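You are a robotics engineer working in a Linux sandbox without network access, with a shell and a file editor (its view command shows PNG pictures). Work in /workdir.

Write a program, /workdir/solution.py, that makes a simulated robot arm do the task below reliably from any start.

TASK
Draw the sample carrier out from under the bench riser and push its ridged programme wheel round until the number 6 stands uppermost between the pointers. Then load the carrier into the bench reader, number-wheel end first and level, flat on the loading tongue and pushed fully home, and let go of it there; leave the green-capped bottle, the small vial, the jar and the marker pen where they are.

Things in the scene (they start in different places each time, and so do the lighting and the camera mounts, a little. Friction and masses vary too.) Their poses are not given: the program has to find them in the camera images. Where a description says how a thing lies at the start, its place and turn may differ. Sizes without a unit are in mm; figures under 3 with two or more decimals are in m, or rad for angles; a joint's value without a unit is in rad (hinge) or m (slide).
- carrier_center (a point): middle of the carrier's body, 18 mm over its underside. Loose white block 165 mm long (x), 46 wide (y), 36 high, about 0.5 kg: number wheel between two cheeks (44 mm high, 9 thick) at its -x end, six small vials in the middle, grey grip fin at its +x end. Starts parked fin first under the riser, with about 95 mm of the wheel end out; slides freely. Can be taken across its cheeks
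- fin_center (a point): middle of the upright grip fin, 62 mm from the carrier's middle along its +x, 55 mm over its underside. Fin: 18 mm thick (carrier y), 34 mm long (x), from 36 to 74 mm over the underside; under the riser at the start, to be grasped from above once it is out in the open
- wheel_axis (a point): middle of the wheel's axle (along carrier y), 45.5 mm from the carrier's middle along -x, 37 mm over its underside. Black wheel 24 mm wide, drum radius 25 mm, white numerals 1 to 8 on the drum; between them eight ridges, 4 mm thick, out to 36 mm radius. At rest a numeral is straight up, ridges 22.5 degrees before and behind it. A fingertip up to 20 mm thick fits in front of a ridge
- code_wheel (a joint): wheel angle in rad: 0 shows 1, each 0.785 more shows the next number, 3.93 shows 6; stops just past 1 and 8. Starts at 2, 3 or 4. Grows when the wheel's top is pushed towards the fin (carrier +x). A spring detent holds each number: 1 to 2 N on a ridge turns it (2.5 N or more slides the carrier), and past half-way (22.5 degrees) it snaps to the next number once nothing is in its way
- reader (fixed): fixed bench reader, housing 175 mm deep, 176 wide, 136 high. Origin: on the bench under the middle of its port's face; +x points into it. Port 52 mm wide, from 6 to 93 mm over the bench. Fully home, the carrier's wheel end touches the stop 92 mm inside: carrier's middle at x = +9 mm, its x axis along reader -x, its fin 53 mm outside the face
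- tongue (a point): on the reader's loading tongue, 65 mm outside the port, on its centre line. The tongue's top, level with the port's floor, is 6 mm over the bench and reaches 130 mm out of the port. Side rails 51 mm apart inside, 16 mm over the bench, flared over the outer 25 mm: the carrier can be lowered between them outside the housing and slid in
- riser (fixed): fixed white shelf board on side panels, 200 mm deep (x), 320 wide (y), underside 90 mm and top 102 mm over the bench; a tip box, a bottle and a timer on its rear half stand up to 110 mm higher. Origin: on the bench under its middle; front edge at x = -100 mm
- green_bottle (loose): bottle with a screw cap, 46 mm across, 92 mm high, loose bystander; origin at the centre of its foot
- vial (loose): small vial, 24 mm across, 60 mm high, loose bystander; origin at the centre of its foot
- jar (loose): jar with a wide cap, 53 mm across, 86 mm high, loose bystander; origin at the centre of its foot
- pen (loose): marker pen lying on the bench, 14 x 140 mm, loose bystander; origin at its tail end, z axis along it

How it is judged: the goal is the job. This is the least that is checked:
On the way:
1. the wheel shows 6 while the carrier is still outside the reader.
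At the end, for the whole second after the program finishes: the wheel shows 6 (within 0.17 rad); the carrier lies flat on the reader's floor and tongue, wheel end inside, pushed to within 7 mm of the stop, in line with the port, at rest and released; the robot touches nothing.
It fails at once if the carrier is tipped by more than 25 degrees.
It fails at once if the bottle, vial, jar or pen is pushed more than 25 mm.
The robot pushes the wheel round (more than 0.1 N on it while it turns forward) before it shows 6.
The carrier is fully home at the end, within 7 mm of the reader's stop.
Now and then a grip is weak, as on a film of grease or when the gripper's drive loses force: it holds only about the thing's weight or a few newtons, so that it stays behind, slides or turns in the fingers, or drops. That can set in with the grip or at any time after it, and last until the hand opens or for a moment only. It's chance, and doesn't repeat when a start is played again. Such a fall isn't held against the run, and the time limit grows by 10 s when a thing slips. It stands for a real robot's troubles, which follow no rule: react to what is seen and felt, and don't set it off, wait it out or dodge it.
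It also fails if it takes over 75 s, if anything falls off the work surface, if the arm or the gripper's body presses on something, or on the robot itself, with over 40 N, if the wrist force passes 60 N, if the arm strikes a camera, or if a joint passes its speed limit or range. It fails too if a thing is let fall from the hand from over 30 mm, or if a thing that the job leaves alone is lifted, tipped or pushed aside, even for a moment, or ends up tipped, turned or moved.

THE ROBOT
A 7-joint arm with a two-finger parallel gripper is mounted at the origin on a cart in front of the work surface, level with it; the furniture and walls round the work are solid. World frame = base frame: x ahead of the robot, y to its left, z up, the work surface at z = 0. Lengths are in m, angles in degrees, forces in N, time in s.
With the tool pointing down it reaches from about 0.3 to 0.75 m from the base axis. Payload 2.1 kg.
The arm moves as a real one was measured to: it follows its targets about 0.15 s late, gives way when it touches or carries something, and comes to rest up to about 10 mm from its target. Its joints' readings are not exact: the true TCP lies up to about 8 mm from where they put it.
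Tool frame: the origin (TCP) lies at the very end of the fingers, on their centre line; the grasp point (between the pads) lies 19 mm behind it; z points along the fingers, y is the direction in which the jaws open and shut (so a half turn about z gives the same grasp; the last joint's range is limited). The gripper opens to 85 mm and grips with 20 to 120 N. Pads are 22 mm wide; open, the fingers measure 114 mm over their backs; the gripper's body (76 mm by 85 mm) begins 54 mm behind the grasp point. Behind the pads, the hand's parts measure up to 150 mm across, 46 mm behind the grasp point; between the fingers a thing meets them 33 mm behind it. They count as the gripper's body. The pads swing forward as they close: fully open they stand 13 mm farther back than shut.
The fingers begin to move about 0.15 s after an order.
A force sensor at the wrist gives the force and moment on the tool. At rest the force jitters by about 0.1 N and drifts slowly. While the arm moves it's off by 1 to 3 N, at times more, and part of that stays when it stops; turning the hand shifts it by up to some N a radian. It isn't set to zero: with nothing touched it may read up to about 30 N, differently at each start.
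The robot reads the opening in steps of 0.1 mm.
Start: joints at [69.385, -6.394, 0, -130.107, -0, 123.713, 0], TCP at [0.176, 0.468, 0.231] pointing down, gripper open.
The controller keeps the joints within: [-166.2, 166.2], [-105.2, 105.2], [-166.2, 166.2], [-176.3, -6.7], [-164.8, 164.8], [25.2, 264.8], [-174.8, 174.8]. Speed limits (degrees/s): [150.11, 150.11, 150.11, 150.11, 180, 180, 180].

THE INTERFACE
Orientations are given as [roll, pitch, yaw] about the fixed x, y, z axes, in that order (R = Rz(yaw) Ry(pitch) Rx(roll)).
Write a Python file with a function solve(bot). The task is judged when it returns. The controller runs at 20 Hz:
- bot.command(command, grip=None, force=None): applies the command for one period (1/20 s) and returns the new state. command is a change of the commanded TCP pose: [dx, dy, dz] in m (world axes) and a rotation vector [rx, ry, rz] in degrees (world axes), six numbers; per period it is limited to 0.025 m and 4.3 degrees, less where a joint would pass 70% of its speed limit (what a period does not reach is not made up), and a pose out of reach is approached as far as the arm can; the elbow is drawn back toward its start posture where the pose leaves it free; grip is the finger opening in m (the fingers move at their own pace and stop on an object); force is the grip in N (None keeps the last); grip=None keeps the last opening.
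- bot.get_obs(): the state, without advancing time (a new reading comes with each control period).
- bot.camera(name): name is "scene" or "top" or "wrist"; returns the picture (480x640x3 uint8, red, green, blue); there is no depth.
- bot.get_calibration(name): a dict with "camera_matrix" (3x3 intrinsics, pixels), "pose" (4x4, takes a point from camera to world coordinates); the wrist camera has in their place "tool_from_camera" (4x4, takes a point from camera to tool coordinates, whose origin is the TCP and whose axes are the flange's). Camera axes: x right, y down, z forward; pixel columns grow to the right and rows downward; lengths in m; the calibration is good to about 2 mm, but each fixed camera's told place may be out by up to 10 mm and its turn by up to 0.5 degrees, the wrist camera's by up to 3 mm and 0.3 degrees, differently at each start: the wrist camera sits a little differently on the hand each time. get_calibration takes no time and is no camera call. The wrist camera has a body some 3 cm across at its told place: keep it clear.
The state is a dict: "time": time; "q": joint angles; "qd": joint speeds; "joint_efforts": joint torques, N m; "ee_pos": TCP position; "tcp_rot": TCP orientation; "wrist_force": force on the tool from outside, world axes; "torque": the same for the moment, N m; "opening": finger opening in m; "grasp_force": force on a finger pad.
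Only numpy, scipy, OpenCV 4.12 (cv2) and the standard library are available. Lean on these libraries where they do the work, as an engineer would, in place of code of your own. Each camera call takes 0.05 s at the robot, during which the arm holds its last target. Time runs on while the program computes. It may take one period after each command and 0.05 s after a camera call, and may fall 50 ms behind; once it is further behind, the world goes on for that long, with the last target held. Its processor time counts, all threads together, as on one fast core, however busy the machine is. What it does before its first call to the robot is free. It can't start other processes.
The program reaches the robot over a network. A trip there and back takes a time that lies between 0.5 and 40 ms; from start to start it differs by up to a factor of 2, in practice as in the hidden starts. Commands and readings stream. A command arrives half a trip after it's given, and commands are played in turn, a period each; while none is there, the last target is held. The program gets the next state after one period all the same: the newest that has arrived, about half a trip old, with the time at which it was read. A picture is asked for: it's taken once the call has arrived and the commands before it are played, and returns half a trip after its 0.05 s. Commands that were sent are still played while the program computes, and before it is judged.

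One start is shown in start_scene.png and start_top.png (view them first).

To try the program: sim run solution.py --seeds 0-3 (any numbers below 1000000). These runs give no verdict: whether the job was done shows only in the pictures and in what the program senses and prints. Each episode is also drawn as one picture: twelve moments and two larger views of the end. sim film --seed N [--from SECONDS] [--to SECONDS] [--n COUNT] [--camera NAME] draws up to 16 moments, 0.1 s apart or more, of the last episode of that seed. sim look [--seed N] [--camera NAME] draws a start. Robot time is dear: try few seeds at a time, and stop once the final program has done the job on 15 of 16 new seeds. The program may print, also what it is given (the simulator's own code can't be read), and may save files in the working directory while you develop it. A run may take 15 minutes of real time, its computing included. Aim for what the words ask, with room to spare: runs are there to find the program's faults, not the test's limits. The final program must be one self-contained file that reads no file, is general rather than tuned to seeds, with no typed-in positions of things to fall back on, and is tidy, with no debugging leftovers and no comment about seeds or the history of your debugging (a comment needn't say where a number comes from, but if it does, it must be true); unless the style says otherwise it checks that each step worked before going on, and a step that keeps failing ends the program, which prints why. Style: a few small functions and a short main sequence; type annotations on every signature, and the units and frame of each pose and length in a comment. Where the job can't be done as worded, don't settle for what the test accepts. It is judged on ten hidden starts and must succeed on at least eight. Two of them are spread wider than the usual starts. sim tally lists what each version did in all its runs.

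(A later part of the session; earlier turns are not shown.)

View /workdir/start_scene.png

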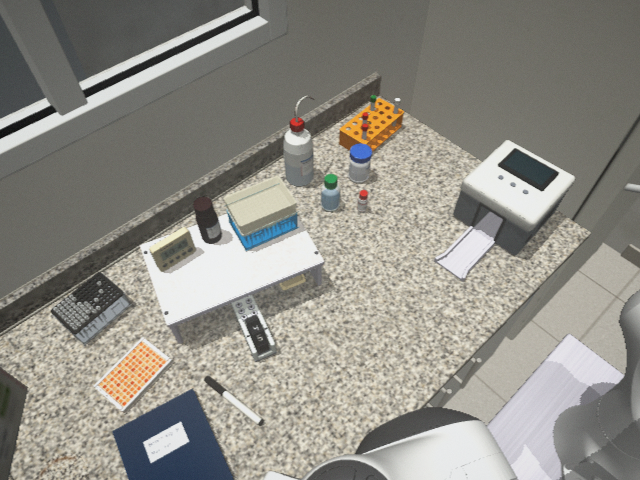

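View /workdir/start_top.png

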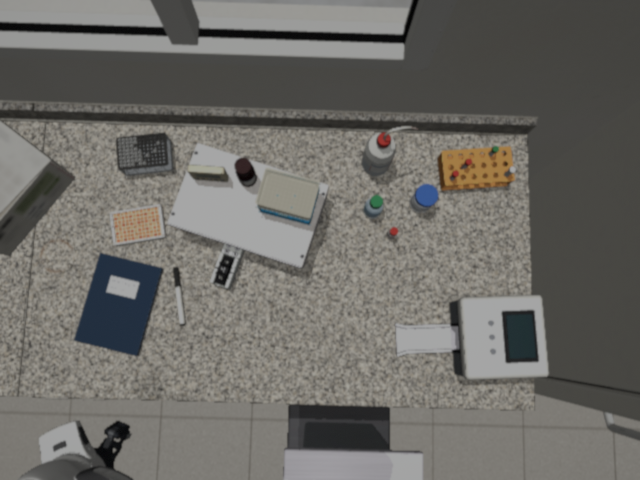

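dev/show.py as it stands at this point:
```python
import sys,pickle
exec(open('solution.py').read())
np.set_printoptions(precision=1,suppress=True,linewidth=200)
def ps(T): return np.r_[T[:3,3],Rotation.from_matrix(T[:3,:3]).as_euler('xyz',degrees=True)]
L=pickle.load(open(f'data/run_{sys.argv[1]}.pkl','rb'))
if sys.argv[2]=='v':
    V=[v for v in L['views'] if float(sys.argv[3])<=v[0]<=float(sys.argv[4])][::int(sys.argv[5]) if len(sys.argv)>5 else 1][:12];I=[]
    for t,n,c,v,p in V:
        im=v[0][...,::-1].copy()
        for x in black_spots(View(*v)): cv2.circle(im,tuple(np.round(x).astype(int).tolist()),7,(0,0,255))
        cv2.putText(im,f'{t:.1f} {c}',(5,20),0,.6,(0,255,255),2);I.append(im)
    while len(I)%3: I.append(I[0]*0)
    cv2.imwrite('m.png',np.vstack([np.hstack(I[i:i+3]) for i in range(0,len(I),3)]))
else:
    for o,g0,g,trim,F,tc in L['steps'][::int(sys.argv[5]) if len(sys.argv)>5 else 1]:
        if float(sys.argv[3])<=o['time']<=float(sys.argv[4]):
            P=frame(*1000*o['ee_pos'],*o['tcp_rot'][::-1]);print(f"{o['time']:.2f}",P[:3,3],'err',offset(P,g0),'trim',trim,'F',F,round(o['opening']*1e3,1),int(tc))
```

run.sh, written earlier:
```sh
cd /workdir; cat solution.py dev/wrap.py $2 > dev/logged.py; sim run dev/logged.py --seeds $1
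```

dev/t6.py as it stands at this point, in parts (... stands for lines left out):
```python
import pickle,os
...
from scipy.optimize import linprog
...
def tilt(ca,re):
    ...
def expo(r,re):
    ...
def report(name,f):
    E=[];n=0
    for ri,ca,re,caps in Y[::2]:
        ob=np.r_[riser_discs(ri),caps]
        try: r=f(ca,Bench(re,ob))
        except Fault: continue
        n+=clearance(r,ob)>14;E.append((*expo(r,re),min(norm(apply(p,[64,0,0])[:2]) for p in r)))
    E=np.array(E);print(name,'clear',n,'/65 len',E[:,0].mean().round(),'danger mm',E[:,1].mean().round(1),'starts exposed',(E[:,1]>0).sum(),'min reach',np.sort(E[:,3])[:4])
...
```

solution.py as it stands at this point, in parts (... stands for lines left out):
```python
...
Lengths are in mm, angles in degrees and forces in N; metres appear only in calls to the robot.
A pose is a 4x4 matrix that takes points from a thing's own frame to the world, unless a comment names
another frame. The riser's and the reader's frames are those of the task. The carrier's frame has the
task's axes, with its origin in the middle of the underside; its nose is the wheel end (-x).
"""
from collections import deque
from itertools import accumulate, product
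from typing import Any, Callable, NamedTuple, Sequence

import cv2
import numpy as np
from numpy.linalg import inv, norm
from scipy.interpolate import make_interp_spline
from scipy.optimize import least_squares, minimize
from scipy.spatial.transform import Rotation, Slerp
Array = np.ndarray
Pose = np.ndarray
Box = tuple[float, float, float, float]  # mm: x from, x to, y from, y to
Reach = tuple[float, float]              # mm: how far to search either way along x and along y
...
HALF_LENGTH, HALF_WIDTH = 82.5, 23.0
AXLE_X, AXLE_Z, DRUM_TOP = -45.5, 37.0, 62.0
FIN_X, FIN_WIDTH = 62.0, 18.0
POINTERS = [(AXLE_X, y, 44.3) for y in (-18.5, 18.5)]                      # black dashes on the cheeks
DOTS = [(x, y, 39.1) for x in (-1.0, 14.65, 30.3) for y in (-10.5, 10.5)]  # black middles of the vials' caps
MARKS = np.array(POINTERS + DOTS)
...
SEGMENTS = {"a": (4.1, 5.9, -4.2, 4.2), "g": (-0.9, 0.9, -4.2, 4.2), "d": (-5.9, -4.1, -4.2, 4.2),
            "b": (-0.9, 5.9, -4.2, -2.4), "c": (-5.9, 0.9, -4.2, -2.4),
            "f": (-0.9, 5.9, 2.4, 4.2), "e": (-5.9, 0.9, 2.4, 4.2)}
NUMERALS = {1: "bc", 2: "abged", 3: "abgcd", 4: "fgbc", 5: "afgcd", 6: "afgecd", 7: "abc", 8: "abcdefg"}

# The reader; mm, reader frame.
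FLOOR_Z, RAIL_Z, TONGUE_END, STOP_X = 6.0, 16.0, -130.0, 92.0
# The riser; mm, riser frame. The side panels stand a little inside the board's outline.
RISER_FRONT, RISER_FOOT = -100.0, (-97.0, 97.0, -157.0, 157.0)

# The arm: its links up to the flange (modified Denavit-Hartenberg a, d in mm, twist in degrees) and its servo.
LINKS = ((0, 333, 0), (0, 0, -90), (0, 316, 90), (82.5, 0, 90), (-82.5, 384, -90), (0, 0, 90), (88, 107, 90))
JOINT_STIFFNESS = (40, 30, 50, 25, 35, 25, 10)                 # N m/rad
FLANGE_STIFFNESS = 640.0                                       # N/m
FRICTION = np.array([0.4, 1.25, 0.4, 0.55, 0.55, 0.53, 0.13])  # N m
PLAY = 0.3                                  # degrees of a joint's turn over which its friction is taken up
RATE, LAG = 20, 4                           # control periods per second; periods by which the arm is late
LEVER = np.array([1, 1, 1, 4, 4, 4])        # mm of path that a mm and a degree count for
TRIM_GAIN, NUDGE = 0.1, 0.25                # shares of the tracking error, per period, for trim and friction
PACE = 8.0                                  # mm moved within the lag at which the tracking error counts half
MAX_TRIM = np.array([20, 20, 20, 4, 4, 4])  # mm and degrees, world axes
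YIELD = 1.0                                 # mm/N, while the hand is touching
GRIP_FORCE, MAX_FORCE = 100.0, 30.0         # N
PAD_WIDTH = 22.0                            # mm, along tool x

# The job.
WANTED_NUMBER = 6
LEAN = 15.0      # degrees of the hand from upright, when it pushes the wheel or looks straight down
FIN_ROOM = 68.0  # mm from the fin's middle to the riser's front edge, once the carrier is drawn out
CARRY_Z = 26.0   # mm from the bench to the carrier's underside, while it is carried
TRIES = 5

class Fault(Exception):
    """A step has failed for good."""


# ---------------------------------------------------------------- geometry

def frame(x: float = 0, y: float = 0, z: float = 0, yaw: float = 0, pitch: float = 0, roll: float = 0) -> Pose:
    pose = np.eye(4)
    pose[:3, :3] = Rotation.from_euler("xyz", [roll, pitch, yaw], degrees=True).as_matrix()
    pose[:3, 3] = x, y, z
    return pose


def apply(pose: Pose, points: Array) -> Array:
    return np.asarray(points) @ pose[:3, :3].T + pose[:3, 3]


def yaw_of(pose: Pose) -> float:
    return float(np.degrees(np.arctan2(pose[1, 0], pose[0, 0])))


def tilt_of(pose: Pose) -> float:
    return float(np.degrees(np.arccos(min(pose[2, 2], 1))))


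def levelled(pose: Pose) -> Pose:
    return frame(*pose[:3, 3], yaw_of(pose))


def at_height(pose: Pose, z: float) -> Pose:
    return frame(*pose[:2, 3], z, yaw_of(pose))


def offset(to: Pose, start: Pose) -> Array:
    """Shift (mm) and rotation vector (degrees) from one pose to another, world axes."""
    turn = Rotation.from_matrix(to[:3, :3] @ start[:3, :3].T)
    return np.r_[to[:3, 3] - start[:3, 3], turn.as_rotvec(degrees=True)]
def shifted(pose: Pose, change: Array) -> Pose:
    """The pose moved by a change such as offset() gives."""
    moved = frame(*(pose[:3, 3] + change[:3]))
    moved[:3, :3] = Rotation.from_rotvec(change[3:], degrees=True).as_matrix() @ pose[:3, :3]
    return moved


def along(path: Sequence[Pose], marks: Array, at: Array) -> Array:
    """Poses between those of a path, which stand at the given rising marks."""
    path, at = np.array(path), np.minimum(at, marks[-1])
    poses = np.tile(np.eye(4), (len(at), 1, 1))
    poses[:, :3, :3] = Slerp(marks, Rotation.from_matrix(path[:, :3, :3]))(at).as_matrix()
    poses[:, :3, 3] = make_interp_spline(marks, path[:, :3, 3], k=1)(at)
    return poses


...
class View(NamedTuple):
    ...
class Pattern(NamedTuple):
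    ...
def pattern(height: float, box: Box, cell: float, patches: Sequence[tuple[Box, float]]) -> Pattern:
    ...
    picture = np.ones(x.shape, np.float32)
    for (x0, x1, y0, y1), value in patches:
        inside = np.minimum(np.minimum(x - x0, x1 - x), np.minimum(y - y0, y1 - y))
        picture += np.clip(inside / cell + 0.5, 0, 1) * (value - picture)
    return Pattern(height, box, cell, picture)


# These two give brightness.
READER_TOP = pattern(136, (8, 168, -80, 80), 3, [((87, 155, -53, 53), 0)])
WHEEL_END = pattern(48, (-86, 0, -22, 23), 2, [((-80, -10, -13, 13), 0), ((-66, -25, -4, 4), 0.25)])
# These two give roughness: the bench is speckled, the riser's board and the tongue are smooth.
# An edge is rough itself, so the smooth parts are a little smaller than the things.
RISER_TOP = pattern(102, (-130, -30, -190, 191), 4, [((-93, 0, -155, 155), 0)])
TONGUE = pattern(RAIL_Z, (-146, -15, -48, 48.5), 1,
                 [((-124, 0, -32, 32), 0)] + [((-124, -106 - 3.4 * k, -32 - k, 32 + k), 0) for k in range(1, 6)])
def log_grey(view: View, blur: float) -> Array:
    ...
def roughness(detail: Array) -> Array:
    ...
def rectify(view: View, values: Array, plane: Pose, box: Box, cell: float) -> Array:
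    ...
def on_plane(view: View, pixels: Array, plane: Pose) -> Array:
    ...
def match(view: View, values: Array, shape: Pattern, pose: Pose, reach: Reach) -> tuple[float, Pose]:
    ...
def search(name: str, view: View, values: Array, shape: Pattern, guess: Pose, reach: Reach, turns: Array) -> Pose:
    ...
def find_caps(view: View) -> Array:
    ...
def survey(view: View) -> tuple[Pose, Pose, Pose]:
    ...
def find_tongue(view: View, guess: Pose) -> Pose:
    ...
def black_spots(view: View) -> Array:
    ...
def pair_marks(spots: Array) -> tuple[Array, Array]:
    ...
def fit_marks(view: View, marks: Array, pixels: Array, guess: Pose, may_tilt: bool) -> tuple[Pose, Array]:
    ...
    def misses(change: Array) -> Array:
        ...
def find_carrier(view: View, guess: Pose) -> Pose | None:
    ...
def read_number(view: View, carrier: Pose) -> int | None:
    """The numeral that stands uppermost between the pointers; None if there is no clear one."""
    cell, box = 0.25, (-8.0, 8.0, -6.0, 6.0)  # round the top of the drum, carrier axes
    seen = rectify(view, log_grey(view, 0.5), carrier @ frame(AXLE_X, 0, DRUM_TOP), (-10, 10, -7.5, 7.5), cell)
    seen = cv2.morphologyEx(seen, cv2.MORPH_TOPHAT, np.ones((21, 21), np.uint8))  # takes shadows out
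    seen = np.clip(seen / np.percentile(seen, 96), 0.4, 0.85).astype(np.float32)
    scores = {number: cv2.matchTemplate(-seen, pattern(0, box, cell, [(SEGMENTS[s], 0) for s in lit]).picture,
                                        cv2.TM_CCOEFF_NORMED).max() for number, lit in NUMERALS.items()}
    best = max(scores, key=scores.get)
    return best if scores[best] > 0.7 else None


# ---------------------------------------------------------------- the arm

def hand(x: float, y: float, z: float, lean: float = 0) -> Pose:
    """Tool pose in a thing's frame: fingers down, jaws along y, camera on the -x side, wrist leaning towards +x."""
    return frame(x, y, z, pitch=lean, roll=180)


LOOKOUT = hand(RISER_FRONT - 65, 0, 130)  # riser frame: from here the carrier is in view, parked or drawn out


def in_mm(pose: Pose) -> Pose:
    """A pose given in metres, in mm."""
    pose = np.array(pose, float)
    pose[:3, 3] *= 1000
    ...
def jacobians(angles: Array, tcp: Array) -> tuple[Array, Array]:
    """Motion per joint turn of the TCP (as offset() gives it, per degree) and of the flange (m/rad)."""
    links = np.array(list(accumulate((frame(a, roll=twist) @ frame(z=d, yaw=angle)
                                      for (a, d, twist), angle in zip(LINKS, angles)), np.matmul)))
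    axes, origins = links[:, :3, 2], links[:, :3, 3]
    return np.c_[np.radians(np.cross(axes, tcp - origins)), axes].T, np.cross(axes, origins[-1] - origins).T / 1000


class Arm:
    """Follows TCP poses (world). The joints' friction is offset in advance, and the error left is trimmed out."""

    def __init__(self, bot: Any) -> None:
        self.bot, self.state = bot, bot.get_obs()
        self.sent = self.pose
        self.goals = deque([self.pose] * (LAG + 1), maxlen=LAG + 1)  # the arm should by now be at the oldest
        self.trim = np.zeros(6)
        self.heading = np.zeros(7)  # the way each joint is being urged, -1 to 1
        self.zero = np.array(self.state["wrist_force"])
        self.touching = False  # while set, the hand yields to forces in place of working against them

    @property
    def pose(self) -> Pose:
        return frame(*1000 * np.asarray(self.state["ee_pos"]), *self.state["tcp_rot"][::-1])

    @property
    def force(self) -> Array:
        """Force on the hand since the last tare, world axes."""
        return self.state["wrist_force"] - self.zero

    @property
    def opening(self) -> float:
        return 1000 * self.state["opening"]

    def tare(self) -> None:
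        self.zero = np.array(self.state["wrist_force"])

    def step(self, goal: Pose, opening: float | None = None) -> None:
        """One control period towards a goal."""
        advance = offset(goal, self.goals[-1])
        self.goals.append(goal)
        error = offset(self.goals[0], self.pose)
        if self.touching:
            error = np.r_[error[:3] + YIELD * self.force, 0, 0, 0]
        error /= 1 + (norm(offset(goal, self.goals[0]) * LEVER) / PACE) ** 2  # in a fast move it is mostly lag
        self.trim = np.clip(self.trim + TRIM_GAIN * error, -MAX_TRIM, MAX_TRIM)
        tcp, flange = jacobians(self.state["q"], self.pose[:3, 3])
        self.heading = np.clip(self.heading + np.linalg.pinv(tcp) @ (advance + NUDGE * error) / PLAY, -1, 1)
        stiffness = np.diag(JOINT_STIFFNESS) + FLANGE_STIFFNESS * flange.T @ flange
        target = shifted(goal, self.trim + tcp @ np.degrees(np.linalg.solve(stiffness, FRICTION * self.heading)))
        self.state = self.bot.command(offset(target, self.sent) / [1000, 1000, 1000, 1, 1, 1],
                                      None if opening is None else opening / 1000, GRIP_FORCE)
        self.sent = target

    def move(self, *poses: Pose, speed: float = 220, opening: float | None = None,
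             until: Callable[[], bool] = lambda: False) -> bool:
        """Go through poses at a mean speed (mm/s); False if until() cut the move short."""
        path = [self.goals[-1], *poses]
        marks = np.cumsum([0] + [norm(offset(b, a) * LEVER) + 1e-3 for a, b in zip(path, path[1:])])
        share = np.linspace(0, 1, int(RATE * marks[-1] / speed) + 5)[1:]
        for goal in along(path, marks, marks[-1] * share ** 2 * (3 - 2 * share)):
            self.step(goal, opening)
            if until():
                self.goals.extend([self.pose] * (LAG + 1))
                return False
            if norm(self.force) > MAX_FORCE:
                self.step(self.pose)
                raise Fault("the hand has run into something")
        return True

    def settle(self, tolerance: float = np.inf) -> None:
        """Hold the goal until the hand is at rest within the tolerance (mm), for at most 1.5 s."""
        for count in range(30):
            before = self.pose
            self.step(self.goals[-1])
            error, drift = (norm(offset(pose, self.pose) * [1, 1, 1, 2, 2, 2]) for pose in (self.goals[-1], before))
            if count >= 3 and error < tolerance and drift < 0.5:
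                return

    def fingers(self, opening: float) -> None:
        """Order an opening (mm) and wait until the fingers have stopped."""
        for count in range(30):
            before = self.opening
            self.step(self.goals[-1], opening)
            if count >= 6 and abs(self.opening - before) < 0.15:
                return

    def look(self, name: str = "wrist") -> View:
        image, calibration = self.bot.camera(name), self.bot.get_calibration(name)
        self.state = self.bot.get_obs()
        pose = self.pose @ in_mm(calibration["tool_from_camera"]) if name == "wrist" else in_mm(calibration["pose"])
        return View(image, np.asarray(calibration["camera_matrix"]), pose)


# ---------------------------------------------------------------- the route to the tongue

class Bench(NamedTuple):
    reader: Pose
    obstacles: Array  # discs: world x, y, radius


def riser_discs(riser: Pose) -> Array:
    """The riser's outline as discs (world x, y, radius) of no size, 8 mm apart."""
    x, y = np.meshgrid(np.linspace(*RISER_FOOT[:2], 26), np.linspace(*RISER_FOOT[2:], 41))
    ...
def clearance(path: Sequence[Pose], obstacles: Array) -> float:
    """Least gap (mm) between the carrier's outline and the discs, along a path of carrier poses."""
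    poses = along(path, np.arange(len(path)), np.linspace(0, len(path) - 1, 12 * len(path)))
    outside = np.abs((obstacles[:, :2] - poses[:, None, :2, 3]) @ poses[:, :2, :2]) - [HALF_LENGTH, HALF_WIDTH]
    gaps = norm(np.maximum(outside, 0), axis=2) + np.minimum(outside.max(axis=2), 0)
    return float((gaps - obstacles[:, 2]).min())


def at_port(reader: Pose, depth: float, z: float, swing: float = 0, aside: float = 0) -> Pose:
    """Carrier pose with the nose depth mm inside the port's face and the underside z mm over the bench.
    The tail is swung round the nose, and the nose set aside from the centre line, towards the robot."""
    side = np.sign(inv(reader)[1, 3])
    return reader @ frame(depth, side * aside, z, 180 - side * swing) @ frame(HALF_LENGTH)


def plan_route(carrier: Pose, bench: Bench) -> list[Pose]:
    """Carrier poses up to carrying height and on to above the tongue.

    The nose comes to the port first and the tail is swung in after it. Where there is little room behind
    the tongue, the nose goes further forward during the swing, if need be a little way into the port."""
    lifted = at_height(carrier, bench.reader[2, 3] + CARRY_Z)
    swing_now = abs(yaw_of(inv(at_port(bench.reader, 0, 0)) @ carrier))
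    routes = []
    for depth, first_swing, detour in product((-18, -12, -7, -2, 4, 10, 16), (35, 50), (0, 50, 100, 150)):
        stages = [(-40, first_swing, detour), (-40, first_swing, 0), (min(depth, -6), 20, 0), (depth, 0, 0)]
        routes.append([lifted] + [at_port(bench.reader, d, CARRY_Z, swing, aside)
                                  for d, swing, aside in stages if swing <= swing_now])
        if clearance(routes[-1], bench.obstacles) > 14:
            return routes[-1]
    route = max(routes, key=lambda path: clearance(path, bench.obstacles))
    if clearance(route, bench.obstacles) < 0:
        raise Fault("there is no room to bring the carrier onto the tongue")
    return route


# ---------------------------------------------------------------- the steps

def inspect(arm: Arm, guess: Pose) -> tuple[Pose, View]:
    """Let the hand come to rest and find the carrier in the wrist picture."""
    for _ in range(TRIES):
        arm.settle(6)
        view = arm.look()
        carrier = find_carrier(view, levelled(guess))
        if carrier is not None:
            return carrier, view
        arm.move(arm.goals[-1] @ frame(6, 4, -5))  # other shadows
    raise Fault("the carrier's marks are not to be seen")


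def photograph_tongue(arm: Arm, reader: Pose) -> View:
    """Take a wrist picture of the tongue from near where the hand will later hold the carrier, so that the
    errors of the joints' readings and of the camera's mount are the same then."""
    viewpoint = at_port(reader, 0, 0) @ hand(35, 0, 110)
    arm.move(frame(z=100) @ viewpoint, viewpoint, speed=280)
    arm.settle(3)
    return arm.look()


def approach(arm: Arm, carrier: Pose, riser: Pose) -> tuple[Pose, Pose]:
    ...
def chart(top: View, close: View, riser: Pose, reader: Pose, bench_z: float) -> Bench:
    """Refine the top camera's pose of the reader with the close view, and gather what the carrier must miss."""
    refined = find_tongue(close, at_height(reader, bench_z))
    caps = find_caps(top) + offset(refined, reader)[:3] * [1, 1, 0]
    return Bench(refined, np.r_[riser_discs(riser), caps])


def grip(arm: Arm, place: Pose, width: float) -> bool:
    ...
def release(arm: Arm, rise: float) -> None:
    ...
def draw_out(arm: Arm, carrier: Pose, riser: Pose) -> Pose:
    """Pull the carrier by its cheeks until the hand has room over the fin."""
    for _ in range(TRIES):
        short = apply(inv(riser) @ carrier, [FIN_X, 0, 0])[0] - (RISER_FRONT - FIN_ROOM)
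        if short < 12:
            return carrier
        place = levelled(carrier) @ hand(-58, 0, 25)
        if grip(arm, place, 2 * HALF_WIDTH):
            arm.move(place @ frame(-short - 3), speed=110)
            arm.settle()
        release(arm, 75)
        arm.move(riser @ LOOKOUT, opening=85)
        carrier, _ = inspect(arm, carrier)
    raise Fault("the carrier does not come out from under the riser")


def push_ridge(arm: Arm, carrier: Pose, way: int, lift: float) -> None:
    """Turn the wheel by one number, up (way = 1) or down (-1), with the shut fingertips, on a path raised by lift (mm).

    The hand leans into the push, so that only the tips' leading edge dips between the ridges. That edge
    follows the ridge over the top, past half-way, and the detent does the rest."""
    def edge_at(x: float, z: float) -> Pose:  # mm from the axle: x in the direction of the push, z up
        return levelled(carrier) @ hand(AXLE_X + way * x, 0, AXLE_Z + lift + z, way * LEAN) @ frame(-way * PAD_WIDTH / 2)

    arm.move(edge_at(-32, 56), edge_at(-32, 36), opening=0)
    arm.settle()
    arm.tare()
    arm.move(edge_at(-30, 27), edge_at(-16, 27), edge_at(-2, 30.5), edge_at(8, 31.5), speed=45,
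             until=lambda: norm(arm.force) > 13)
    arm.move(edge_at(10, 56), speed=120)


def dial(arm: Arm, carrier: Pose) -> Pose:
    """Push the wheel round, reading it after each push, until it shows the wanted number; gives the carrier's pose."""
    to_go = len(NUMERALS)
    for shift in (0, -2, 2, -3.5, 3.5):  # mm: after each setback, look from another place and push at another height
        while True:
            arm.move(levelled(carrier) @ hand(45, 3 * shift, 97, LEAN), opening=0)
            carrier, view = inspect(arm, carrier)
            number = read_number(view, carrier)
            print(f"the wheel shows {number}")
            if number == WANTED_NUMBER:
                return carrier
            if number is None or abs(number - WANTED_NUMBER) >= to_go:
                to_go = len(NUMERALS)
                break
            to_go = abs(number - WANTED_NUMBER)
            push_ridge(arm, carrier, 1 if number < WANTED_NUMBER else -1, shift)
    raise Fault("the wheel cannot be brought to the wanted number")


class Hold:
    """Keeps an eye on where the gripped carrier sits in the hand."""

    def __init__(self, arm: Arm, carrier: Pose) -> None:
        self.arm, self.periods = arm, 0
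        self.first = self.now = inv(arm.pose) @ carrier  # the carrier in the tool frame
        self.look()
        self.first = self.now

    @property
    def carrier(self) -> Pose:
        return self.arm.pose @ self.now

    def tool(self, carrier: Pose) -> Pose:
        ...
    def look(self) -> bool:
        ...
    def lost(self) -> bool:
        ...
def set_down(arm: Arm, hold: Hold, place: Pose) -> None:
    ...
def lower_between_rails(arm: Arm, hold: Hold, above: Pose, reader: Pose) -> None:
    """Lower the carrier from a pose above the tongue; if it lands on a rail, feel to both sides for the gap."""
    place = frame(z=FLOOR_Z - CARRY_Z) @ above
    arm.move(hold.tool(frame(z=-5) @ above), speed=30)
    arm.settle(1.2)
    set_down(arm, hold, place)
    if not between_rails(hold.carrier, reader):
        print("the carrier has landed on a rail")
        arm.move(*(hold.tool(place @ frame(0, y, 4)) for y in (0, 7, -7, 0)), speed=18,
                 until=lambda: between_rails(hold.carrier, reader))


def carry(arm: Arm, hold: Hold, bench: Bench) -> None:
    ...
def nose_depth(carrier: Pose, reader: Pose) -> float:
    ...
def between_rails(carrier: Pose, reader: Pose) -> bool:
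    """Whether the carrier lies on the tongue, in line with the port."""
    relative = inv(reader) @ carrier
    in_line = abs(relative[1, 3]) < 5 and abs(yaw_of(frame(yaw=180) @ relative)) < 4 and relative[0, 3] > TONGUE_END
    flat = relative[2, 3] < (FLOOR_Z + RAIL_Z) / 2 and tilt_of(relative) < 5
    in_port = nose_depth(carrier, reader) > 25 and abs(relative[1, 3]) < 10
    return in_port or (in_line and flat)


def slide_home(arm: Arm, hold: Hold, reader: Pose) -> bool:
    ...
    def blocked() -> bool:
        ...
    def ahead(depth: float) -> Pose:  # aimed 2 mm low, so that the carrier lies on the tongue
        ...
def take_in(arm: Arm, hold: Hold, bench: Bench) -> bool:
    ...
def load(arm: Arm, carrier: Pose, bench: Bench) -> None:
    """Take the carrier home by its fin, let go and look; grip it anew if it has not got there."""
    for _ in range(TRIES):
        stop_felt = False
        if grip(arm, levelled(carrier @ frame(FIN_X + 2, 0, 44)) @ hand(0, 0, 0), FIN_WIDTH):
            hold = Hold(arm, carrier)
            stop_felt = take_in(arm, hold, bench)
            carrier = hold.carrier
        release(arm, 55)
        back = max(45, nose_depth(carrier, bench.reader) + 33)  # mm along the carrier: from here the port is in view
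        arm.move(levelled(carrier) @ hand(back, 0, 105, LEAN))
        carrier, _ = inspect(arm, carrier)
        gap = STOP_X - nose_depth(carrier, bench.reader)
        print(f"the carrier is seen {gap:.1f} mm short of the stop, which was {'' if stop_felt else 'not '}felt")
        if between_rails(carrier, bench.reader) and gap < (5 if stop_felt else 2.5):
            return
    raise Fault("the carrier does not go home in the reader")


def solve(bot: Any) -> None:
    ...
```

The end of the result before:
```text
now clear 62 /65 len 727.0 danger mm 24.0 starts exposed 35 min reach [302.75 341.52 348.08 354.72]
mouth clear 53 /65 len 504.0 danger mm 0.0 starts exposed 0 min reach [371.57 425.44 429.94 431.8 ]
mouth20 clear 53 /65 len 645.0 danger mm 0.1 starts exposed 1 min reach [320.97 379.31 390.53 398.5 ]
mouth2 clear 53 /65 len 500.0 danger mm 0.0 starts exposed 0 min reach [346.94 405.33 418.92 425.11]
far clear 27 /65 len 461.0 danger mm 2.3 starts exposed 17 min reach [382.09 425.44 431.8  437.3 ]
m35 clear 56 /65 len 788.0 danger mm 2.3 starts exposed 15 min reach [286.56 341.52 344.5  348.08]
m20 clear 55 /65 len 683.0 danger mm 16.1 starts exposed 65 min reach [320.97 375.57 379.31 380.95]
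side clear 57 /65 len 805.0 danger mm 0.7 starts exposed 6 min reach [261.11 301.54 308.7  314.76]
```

```bash
cd /workdir; python3 - <<'E'
exec(open('dev/ed.py').read())
between("def plan_route","# ---------------------------------------------------------------- the steps",'''def route_shapes() -> Iterator[tuple[float, list[tuple[float, float, float]]]]:
    """Ways onto the tongue, best first: the gap (mm) each asks for, and its stages as (depth, swing, aside) of at_port().

    Coming in along the centre line is best, as the carrier never passes over a rail that it could roll off.
    With little room behind the tongue, the nose comes to the port first and the tail is swung in after it,
    the nose going forward meanwhile, if need be a little way into the port."""
    for aside in (0, 60):
        yield 28, [(TONGUE_END - 10, 0, aside), (TONGUE_END - 10, 0, 0), (-18, 0, 0)]
    for depth, start, swing, aside in product((-18, -10, -3, 4, 10, 16), (TONGUE_END, -40), (35, 50), (0, 50, 100, 150)):
        yield 14, [(start, swing, aside), (-40, swing, aside), (-40, swing, 0), (min(depth, -6), 20, 0), (depth, 0, 0)]


def plan_route(carrier: Pose, bench: Bench) -> list[Pose]:
    """Carrier poses up to carrying height and on, clear of the obstacles, to above the tongue."""
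    tried = []
    for wanted, stages in route_shapes():
        route = [at_height(carrier, bench.reader[2, 3] + CARRY_Z)]
        route += [at_port(bench.reader, depth, CARRY_Z, swing, aside) for depth, swing, aside in stages]
        gap = clearance(route, bench.obstacles)
        if gap > wanted:
            return route
        tried.append((gap, route))
    gap, route = max(tried, key=lambda entry: round(entry[0]))
    if gap < -1:
        raise Fault("there is no room to bring the carrier onto the tongue")
    return route


''')
rep("Callable, NamedTuple","Callable, Iterator, NamedTuple")
rep("np.r_[riser_discs(riser), caps])","np.vstack([riser_discs(riser), caps, OUT_OF_REACH]))")
rep("PAD_WIDTH = 22.0 ","OUT_OF_REACH = (0.0, 0.0, 275.0)            # a disc round the base: world x, y, radius; mm\nPAD_WIDTH = 22.0 ")
rep("for y in (0, 7, -7, 0)), speed=18","for y in (0, 9, -9, 0)), speed=20")
save()
E
sed -i 's/ob=np.r_\[riser_discs(ri),caps\]/ob=np.vstack([riser_discs(ri),caps,OUT_OF_REACH])/; s/Y\[::2\]/Y/; s/^    for nm,st in dict.*/    for nm,st in {}.items():/' dev/t6.py
cat >> dev/t6.py <<'E'
    for s,(ri,ca,re,caps) in enumerate(Y):
        ob=np.vstack([riser_discs(ri),caps,OUT_OF_REACH])
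        try: r=plan_route(ca,Bench(re,ob))
        except Fault: print(s,'NO');continue
        if len(r)>4: print(s,round(nose_depth(r[1],re)),round(nose_depth(r[-1],re)),round(clearance(r,ob)),np.array(expo(r,re)))
E
OMP_NUM_THREADS=1 python3 dev/t6.py; python3 dev/show.py 226714280 s 44 46.4 2
```

```text
now clear 122 /65 len 594.0 danger mm 0.4 starts exposed 6 min reach [345.96 371.57 373.77 385.17]
5 -130 -18 24 [932.24   0.    20.74]
6 -130 -10 21 [823.57   0.    17.98]
7 -130 16 9 [870.85   0.    17.59]
13 -130 4 15 [754.48   0.    17.18]
14 -130 -18 29 [800.84   0.    21.17]
24 -130 -18 26 [780.27   0.    20.74]
37 -130 -18 39 [790.39   0.    21.28]
40 -130 16 15 [847.71   0.    20.57]
42 -130 -18 15 [880.24   0.    21.17]
44 -130 -3 17 [1045.39    0.     18.44]
45 -130 -18 32 [883.94   8.    22.37]
48 -130 16 14 [921.16   0.    17.21]
50 -130 -18 25 [881.35   0.    21.17]
52 -130 -18 15 [851.24   0.    21.94]
53 -130 -18 34 [918.6    0.    21.28]
55 -130 16 11 [746.59   0.    20.79]
57 -130 -18 41 [676.95   0.    20.94]
59 -130 -18 17 [764.04   8.    22.65]
61 NO
69 -130 -18 29 [966.94   0.    21.28]
70 -130 -18 15 [820.19   8.    22.65]
73 -130 -10 18 [795.73   0.    21.18]
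80 -130 -18 25 [955.64   8.    22.37]
81 -130 16 5 [722.46   0.    17.  ]
84 -130 16 17 [704.85   0.    21.56]
90 -130 16 8 [778.36   0.    17.02]
92 -130 -18 34 [915.48   8.    22.37]
94 -130 -3 9 [800.38   0.    17.5 ]
98 -130 -18 32 [798.71   0.    21.28]
105 -130 -18 45 [699.22   0.    21.94]
109 -130 -18 23 [1016.07    0.     21.17]
110 -130 -18 23 [652.66   8.    22.53]
111 -130 -18 29 [849.99   0.    21.94]
119 -130 16 2 [785.18   0.    17.2 ]
123 -130 -18 20 [802.68   0.    21.94]
129 -130 -18 45 [648.4    0.    21.49]
44.09 [452.7 -45.1  65.4] err [-0.5 -0.5  0.4  0.  -0.   0.3] trim [ 2.8 -2.   6.  -0.1 -0.9 -0.2] F [-0.4  1.3  3.5] 16.6 0
44.19 [453.  -44.8  64.5] err [-0.2 -0.2  1.9 -0.  -0.1  0.2] trim [ 2.9 -2.   5.8 -0.1 -0.9 -0.2] F [-0.8  0.8  6.1] 16.6 0
44.29 [453.6 -44.7  64.1] err [ 0.5  0.1 -0.4 -0.  -0.1 -0.2] trim [ 2.6 -1.8  7.1 -0.1 -0.9 -0.2] F [-0.8  1.1  7.1] 16.6 1
44.39 [454.  -45.   64.9] err [ 1.  -0.2  0.5 -0.  -0.2 -0.3] trim [ 2.4 -1.7  8.5 -0.1 -0.9 -0.2] F [-1.6 -0.1  4.3] 16.6 1
44.49 [454.  -45.4  66.2] err [ 0.9 -0.7  2.   0.  -0.3 -0.4] trim [ 2.  -1.6  8.9 -0.1 -0.9 -0.2] F [-0.1 -0.4  0.9] 16.6 1
44.59 [453.5 -44.9  66.2] err [ 0.4 -0.2  2.6  0.  -0.3 -0.3] trim [ 1.8 -1.6  8.6 -0.1 -0.9 -0.2] F [ 0.4 -0.5  0.7] 16.6 1
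44.69 [453.1 -44.5  65.9] err [-0.   0.2  3.4  0.  -0.3 -0.3] trim [ 1.9 -1.7  8.2 -0.1 -0.9 -0.2] F [ 0.5 -0.5  1. ] 16.6 1
44.79 [453.2 -44.6  65.8] err [ 0.   0.1  4.6  0.  -0.3 -0.2] trim [ 2.  -1.7  7.7 -0.1 -0.9 -0.2] F [0.4 0.4 2.6] 16.6 1
44.89 [453.2 -44.1  64.8] err [ 0.   0.5  5.3  0.  -0.3 -0.1] trim [ 2.  -1.7  7.2 -0.1 -0.9 -0.2] F [-0.   0.7  5.5] 16.6 1
44.99 [453.2 -44.   64.4] err [ 0.1  0.6  6.6  0.  -0.3 -0.1] trim [ 2.  -1.7  7.1 -0.1 -0.9 -0.2] F [-0.3  1.   7.2] 16.6 1
45.09 [453.  -43.8  64.1] err [ 2.   0.7  6.3  0.  -0.4 -0.1] trim [ 1.8 -1.6  7.3 -0.1 -0.9 -0.2] F [-0.   1.2  8.2] 16.6 1
45.19 [452.6 -43.8  64.4] err [ 3.8  0.6  6.6  0.  -0.6 -0.1] trim [ 1.1 -1.6  7.6 -0.1 -0.9 -0.2] F [1.1 0.6 6.9] 16.6 1
45.29 [452.  -44.1  65.3] err [ 5.7  0.2  7.5  0.  -0.7 -0.1] trim [ 0.4 -1.6  7.5 -0.1 -0.9 -0.2] F [ 1.7 -0.1  4.3] 16.6 1
45.39 [452.1 -44.1  65.4] err [ 3.4  0.3  7.6  0.  -0.7 -0.1] trim [ 0.1 -1.6  7.  -0.1 -0.9 -0.2] F [ 1.8 -0.4  3.8] 16.6 1
45.49 [452.2 -44.1  65.4] err [ 1.1  0.4  7.6  0.  -0.8 -0.2] trim [ 0.1 -1.7  6.4 -0.1 -0.9 -0.2] F [0.9 0.  4.3] 16.6 1
45.59 [453.3 -44.1  64.8] err [-0.3  0.5  7.   0.  -0.7 -0.2] trim [ 0.3 -1.8  6.  -0.1 -0.9 -0.2] F [-1.2  1.1  6.7] 16.6 1
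45.69 [454.5 -44.   64.1] err [-1.4  0.7  6.3  0.  -0.7 -0.4] trim [ 0.3 -1.7  6.1 -0.1 -0.9 -0.2] F [-2.8  1.   8.4] 16.6 1
45.79 [456.1 -44.5  64.1] err [-2.1  0.3  6.4  0.  -0.8 -0.7] trim [ 0.3 -1.7  6.5 -0.1 -0.9 -0.2] F [-2.7  0.8  8.5] 16.6 1
45.89 [456.5 -44.6  64.1] err [-3.6  0.3  6.4  0.  -0.8 -0.8] trim [ 0.4 -1.6  6.9 -0.1 -0.9 -0.2] F [-2.9  0.6  8. ] 16.6 1
45.99 [456.3 -44.5  64.1] err [-1.9  0.3  6.4  0.  -0.8 -0.8] trim [ 0.3 -1.5  7.2 -0.1 -0.9 -0.2] F [-2.1  0.6  8.5] 16.6 1
46.09 [455.9 -44.5  64.3] err [-0.6  0.2  6.5  0.  -0.8 -0.8] trim [ 0.1 -1.5  7.5 -0.1 -0.9 -0.2] F [-1.1  0.2  7.5] 16.6 1
46.19 [455.5 -44.6  64.6] err [ 0.3  0.1  6.9  0.  -0.8 -0.8] trim [-0.1 -1.5  7.6 -0.1 -0.9 -0.2] F [-0.1 -0.4  6.1] 16.6 1
46.29 [455.2 -44.6  64.8] err [ 1.   0.1  7.1  0.  -0.8 -0.8] trim [-0.3 -1.6  7.5 -0.1 -0.9 -0.2] F [ 0.7 -0.7  5.7] 16.6 1
```

```bash
cd /workdir; python3 - <<'E'
exec(open('dev/ed.py').read())
rep("if gap < -1:","if gap < 0:")
rep("(0, 9, -9, 0)","(0, 10, -10, 0)")
rep('''roll: float = 0) -> Pose:
''','''roll: float = 0) -> Pose:
    """Pose from a position (mm) and turns (degrees) about the fixed z, y and x axes."""
''')
rep('''points: Array) -> Array:
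''','''points: Array) -> Array:
    """Points (mm) given in a pose's own frame, in the frame that the pose is given in."""
''')
rep('''def yaw_of(pose: Pose) -> float:
''','''def yaw_of(pose: Pose) -> float:
    """Heading of a pose's x axis, degrees."""
''')
rep('''def tilt_of(pose: Pose) -> float:
''','''def tilt_of(pose: Pose) -> float:
    """Angle of a pose's z axis from upright, degrees."""
''')
rep('''def levelled(pose: Pose) -> Pose:
''','''def levelled(pose: Pose) -> Pose:
    """The world pose without its tilt."""
''')
rep('''z: float) -> Pose:
    return frame(*pose[:2, 3]''','''z: float) -> Pose:
    """The world pose without its tilt, at height z (mm)."""
    return frame(*pose[:2, 3]''')
rep("path: Sequence[Pose], marks: Array, at: Array","path: Sequence[Pose], stations: Array, at: Array")
i=s.index("def along");j=s.index("# ----",i);s=s[:i]+s[i:j].replace("marks","stations")+s[j:]
i=s.index("    def move");j=s.index("    def settle",i);s=s[:i]+s[i:j].replace("marks","stations")+s[j:]
rep("Poses between those of a path, which stand at the given rising stations.","Poses at given places along a path, whose own poses stand at rising stations.")
rep('''    def pose(self) -> Pose:
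''','''    def pose(self) -> Pose:
        """The TCP in the world, as the joints' readings put it."""
''')
rep('''    def opening(self) -> float:
''','''    def opening(self) -> float:
        """Between the pads, mm."""
''')
rep('One control period towards a goal.','One control period towards a TCP pose (world), with the fingers ordered to an opening (mm) if one is given.')
rep('Go through poses at a mean speed (mm/s); False','Go through TCP poses (world) at a mean speed (mm/s); False')
rep('''"wrist") -> View:
''','''"wrist") -> View:
        """A picture, with the world pose of its camera."""
''')
rep('''    def carrier(self) -> Pose:
''','''    def carrier(self) -> Pose:
        """The carrier in the world."""
''')
rep("Tool pose in a thing's frame: fingers down, jaws along y, camera on the -x side, wrist leaning towards +x.","Tool pose in a thing's frame (mm): fingers down, jaws along y, camera on the -x side, leaning (degrees) to +x.")
rep("    reader: Pose\n    obstacles: Array  # discs: world x, y, radius","    reader: Pose      # in the world\n    obstacles: Array  # discs: world x, y, radius; mm")
rep("The tail is swung round the nose, and the nose set aside from the centre line, towards the robot.","The tail is swung round the nose (degrees), and the nose set aside from the centre line (mm), towards the robot.")
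rep("# round the top of the drum, carrier axes","# mm round the top of the drum, carrier axes")
rep("  # other shadows","  # mm, tool frame: the shadows fall differently from there")
rep("hand(35, 0, 110)\n","hand(35, 0, 110)  # mm, in the frame of a carrier with its nose at the port\n")
rep("hand(-58, 0, 25)\n","hand(-58, 0, 25)  # mm, carrier frame: across the cheeks\n")
rep('''        if grip(arm, levelled(carrier @ frame(FIN_X + 2, 0, 44)) @ hand(0, 0, 0), FIN_WIDTH):''','''        place = levelled(carrier @ frame(FIN_X + 2, 0, 44)) @ hand(0, 0, 0)  # mm, carrier frame: low on the fin
        if grip(arm, place, FIN_WIDTH):''')
rep("97, LEAN), opening=0)\n","97, LEAN), opening=0)  # mm: the camera over the marks\n")
rep("# riser frame: from here","# mm, riser frame: from here")
rep("and gather what the carrier must miss.","and gather what the carrier must miss.\n    bench_z is the world height (mm) at which the wrist camera sees the bench.")
rep('Pull the carrier by its cheeks until the hand has room over the fin.','Pull the carrier by its cheeks until the hand has room over the fin; gives its new pose.')
rep("(RISER_FRONT - FIN_ROOM)\n","(RISER_FRONT - FIN_ROOM)  # mm still to go\n")
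rep("# These two give brightness.","# Faces to search for; mm, each in its thing's frame. These two give brightness.")
save()
E
awk 'length>125' solution.py; wc -l solution.py; bash dev/run.sh 25,44 dev/after.py
```

```text
722 solution.py
seed 25: ran (51.42 s, 0.3 s of it while the program computed)
  peaks (forces smoothed over 0.04 s; joint_speed as a share of its limit): {'wrist_N': 14.08, 'joint_speed': 0.51}
  printed:
    [6.9-7.9] inspect [617.6 127.1   5.8   0.    0.   -0.5]
    [7.9-11.0] grip True
    [14.3-14.7] inspect [501.5 125.8   4.4   0.    0.    1.7]
    [15.2-15.8] inspect [501.8 124.4   3.6   0.    0.    1.8]
    the wheel shows 2
    [15.8-18.8] push_ridge [3.1 0.8 3.7]
    [19.4-19.8] inspect [501.5 124.7   3.7   0.    0.    1.8]
    the wheel shows 3
    [19.8-22.7] push_ridge [3.2 0.5 3.5]
    [23.3-23.8] inspect [501.4 124.7   3.6   0.    0.    1.7]
    the wheel shows 4
    [23.8-26.7] push_ridge [3.3 0.8 3.6]
    [27.3-27.7] inspect [501.4 124.6   3.6   0.    0.    1.8]
    the wheel shows 5
    [27.7-30.7] push_ridge [2.5 0.7 3.6]
    [31.3-31.7] inspect [501.4 124.7   3.6   0.    0.    1.8]
    the wheel shows 6
    [31.7-31.7] find_tongue (([ 425.1, -153.5,    3.6,    0. ,    0. ,  -94.2]), ([ 413.1, -149.3,    3.6,    0. ,    0. ,  -93.2]))
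    [31.7-34.2] grip True
    [34.2-34.2] plan_route (4, -18, 53)
    [40.7-41.6] set_down [-0.2 -0.3  0.1  0.   0.   0. ][-2.   1.8  6.6]
    [34.2-41.6] carry peak Fxy 2.8
    [41.7-44.8] slide_home (True, 91.4)[   8.9    0.8    7.3   -0.5   -0.3 -179.8][-1.1  9.8  6.6]
    [46.3-47.1] inspect [ 427.  -162.9   10.2    0.     0.    86.7]
    the carrier is seen 0.3 mm short of the stop, which was felt
    done
    end 47.0583
    caps moved [np.float64(0.2), np.float64(0.0), np.float64(0.5), np.float64(0.4)]
    /workdir/data/run_227032956.pkl
seed 44: ran (52.5 s, 0.28 s of it while the program computed)
  peaks (forces smoothed over 0.04 s; joint_speed as a share of its limit): {'wrist_N': 16.04, 'joint_speed': 0.46}
  printed:
    [7.2-7.5] inspect [517.4 183.8   8.2   0.    0.  -21.1]
    [7.5-10.3] grip True
    [13.6-14.3] inspect [404.1 225.1   4.6   0.    0.  -20.1]
    [14.8-15.9] inspect [403.6 223.    3.1   0.    0.  -20.3]
    the wheel shows 3
    [15.9-19.1] push_ridge [3.5 0.7 3.8]
    [19.7-20.3] inspect [403.9 223.4   4.    0.    0.  -20.3]
    the wheel shows 4
    [20.3-23.3] push_ridge [3.3 0.6 3.6]
    [23.9-24.4] inspect [403.9 223.4   4.    0.    0.  -20.2]
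    the wheel shows 5
    [24.4-27.4] push_ridge [3.2 0.6 4.3]
    [28.0-28.6] inspect [403.9 223.4   4.    0.    0.  -20.2]
    the wheel shows 6
    [28.6-28.6] find_tongue (([ 550.8, -200.7,    4. ,    0. ,    0. , -100.2]), ([ 552.8, -191.2,    4. ,    0. ,    0. ,  -99.5]))
    [28.6-31.3] grip True
    [31.4-31.4] plan_route (6, -10, 15)
    [41.5-42.2] set_down [ 0.7  0.5  4.6  0.1 -0.2 -0.2][-2.8 -1.   9.3]
    [31.4-42.2] carry peak Fxy 3.6
    [42.3-45.2] slide_home (True, 92.3)[  9.8  -1.5  10.1  -0.6  -0.6 179.3][-0.2  9.3  6.6]
    [46.7-47.7] inspect [ 548.6 -208.4   12.5    0.     0.    78.8]
    the carrier is seen 1.5 mm short of the stop, which was felt
    done
    end 47.6917
    caps moved [np.float64(0.0), np.float64(0.4), np.float64(0.3)]
    /workdir/data/run_227051248.pkl
seed 25 drawn, picture: /workdir/pics/film_23_25.png
seed 44 drawn, picture: /workdir/pics/film_23_44.png
2 run
```

```bash
cd /workdir; python3 - <<'E'
exec(open('dev/ed.py').read())
rep("relative[2, 3] < (FLOOR_Z + RAIL_Z) / 2 and","relative[2, 3] < RAIL_Z - 3 and")
rep("RISER_FRONT, RISER_FOOT = -100.0,","RISER_FRONT, RISER_FOOT = -100.0,")
save()
E
md5sum solution.py; sim run solution.py --seeds 5000-5003; sim run solution.py --seeds 5004-5007
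```

```text
3f9ae7f9d6b9e69c8260e2fa487abf27  solution.py
seed 5000: ran (44.78 s, 0.23 s of it while the program computed)
  peaks (forces smoothed over 0.04 s; joint_speed as a share of its limit): {'wrist_N': 12.19, 'joint_speed': 0.45}
  printed:
    the wheel shows 3
    the wheel shows 4
    the wheel shows 5
    the wheel shows 6
    the carrier is seen 1.0 mm short of the stop, which was felt
    done
seed 5001: ran (40.67 s, 0.22 s of it while the program computed)
  peaks (forces smoothed over 0.04 s; joint_speed as a share of its limit): {'wrist_N': 12.82, 'joint_speed': 0.5}
  printed:
    the wheel shows 4
    the wheel shows 5
    the wheel shows 6
    the carrier is seen 0.9 mm short of the stop, which was felt
    done
seed 5002: ran (51.5 s, 0.23 s of it while the program computed)
  peaks (forces smoothed over 0.04 s; joint_speed as a share of its limit): {'wrist_N': 13.22, 'joint_speed': 0.43}
  printed:
    the wheel shows 4
    the wheel shows 5
    the wheel shows 6
    the carrier is seen 0.4 mm short of the stop, which was felt
    done
seed 5003: ran (39.57 s, 0.23 s of it while the program computed)
  peaks (forces smoothed over 0.04 s; joint_speed as a share of its limit): {'wrist_N': 15.14, 'joint_speed': 0.45}
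  printed:
    the wheel shows 4
    the wheel shows 5
    the wheel shows 6
    the carrier is seen 1.4 mm short of the stop, which was felt
    done
seed 5000 drawn, picture: /workdir/pics/film_27_5000.png
seed 5001 drawn, picture: /workdir/pics/film_27_5001.png
seed 5002 drawn, picture: /workdir/pics/film_27_5002.png
seed 5003 drawn, picture: /workdir/pics/film_27_5003.png
4 run
seed 5004: ran (47.84 s, 0.22 s of it while the program computed)
  peaks (forces smoothed over 0.04 s; joint_speed as a share of its limit): {'wrist_N': 12.92, 'joint_speed': 0.48}
  printed:
    the wheel shows 3
    the wheel shows 4
    the wheel shows 5
    the wheel shows 6
    the carrier is seen 1.0 mm short of the stop, which was felt
    done
seed 5005: ran (51.54 s, 0.22 s of it while the program computed)
  peaks (forces smoothed over 0.04 s; joint_speed as a share of its limit): {'wrist_N': 11.82, 'joint_speed': 0.49}
  printed:
    the wheel shows 2
    the wheel shows 3
    the wheel shows 4
    the wheel shows 5
    the wheel shows 6
    the carrier is seen 1.0 mm short of the stop, which was felt
    done
seed 5006: ran (53.5 s, 0.21 s of it while the program computed)
  peaks (forces smoothed over 0.04 s; joint_speed as a share of its limit): {'wrist_N': 16.71, 'joint_speed': 0.47}
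  printed:
    the wheel shows 3
    the wheel shows 4
    the wheel shows 5
    the wheel shows 6
    the carrier is seen 1.4 mm short of the stop, which was felt
    done
seed 5007: ran (44.65 s, 0.25 s of it while the program computed)
  peaks (forces smoothed over 0.04 s; joint_speed as a share of its limit): {'wrist_N': 15.49, 'joint_speed': 0.47}
  printed:
    the wheel shows 3
    the wheel shows 4
    the wheel shows 5
    the wheel shows 6
    the carrier is seen 1.7 mm short of the stop, which was felt
    done
seed 5004 drawn, picture: /workdir/pics/film_31_5004.png
seed 5005 drawn, picture: /workdir/pics/film_31_5005.png
seed 5006 drawn, picture: /workdir/pics/film_31_5006.png
seed 5007 drawn, picture: /workdir/pics/film_31_5007.png
4 run
```

View /workdir/pics/film_27_5002.png

View /workdir/pics/film_31_5006.png

```bash
cd /workdir; sim film --seed 5002 --from 8 --to 23 --n 16 --camera wrist; sim film --seed 5006 --from 8 --to 23 --n 16 --camera wrist
```

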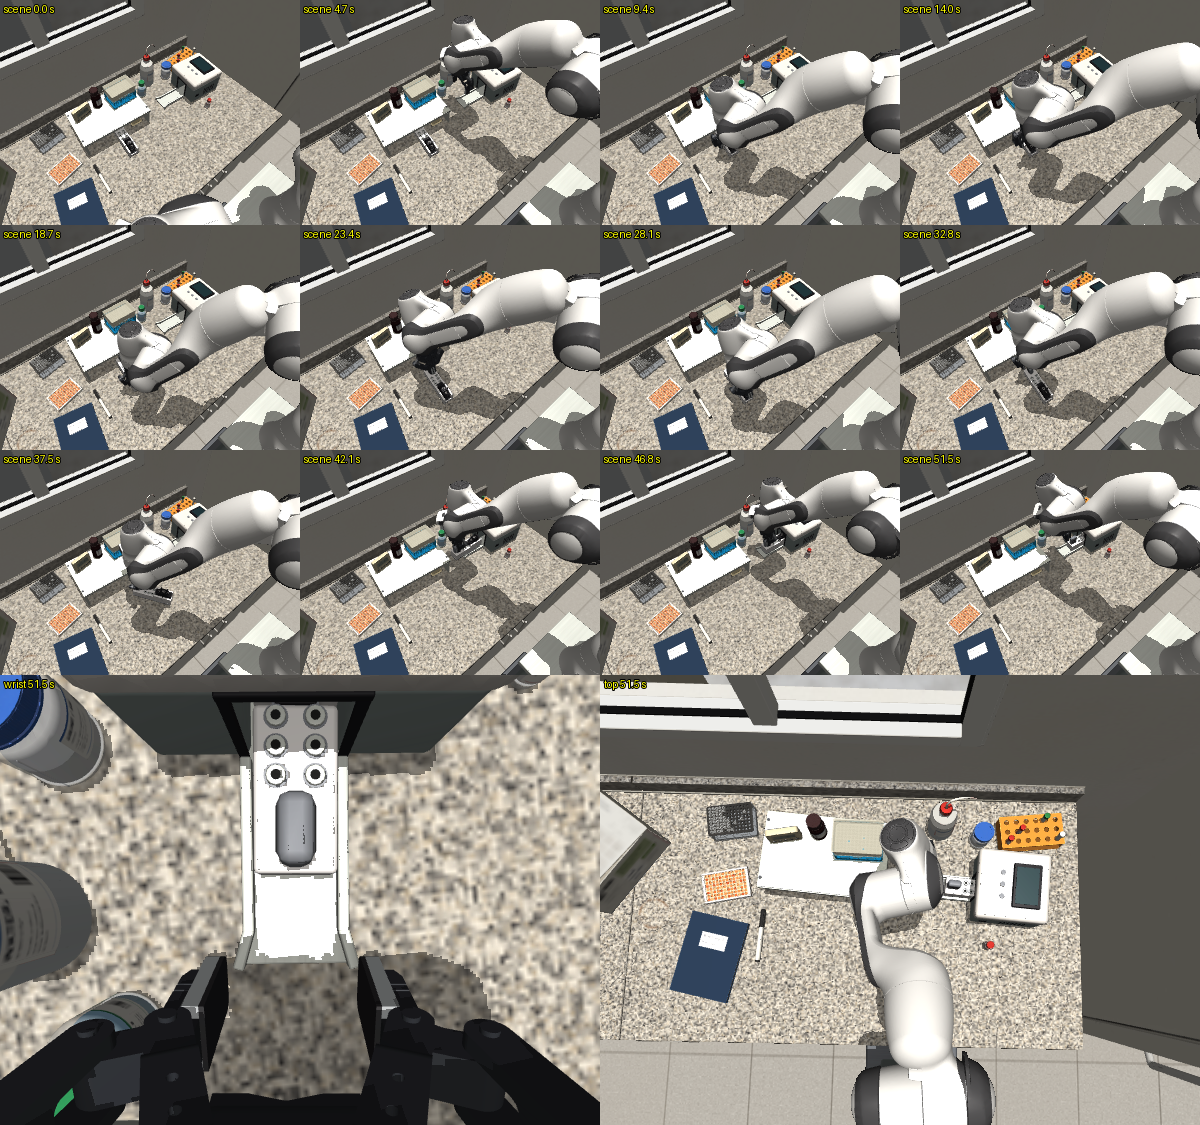

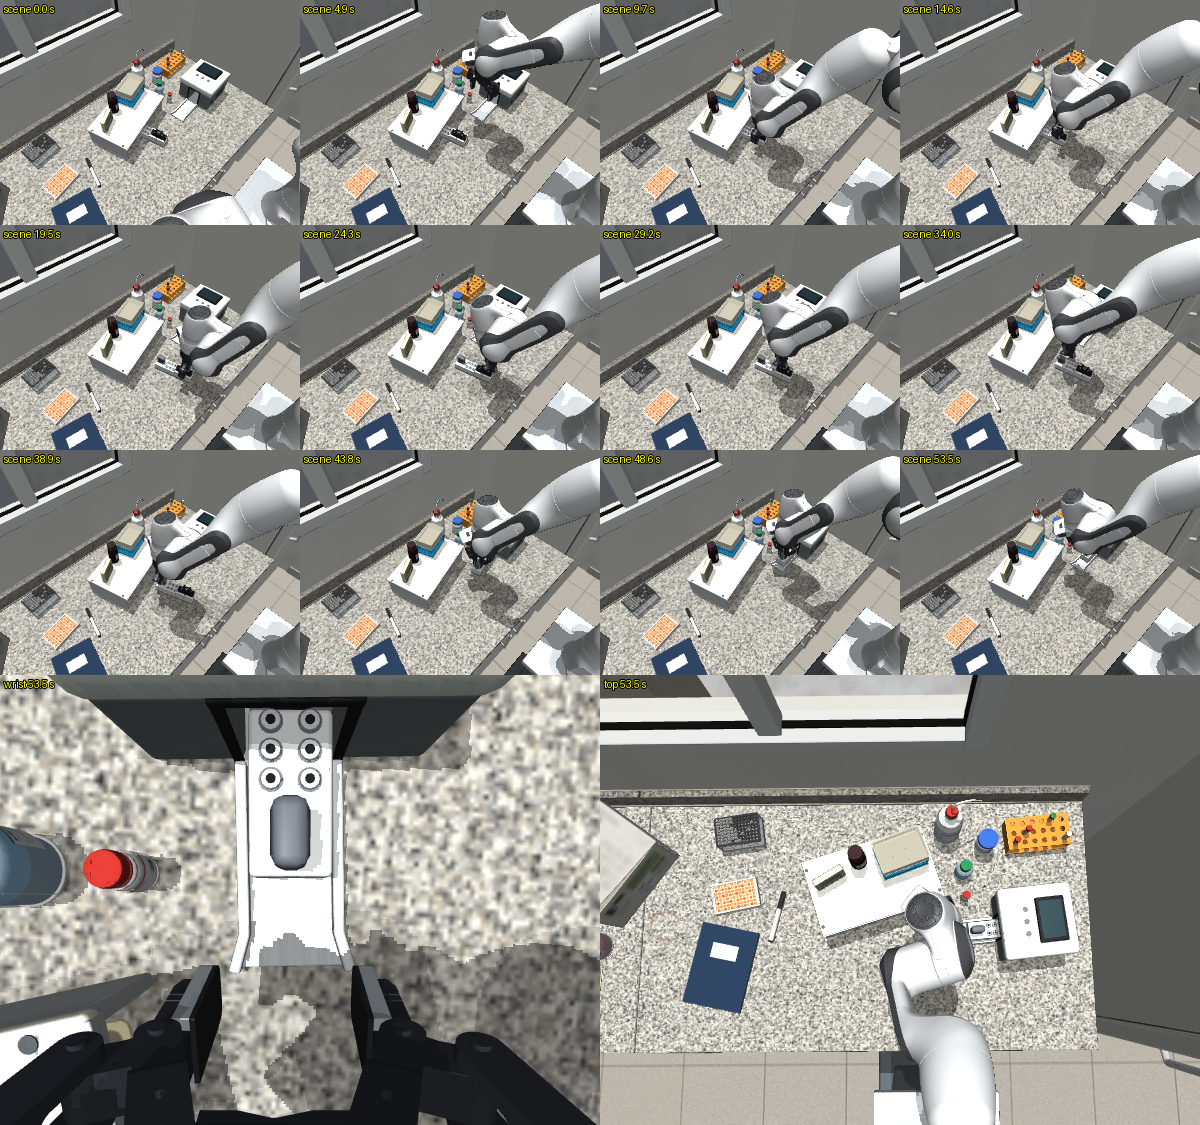

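```text
picture: /workdir/pics/part_0_5002.png
picture: /workdir/pics/part_1_5006.png
```

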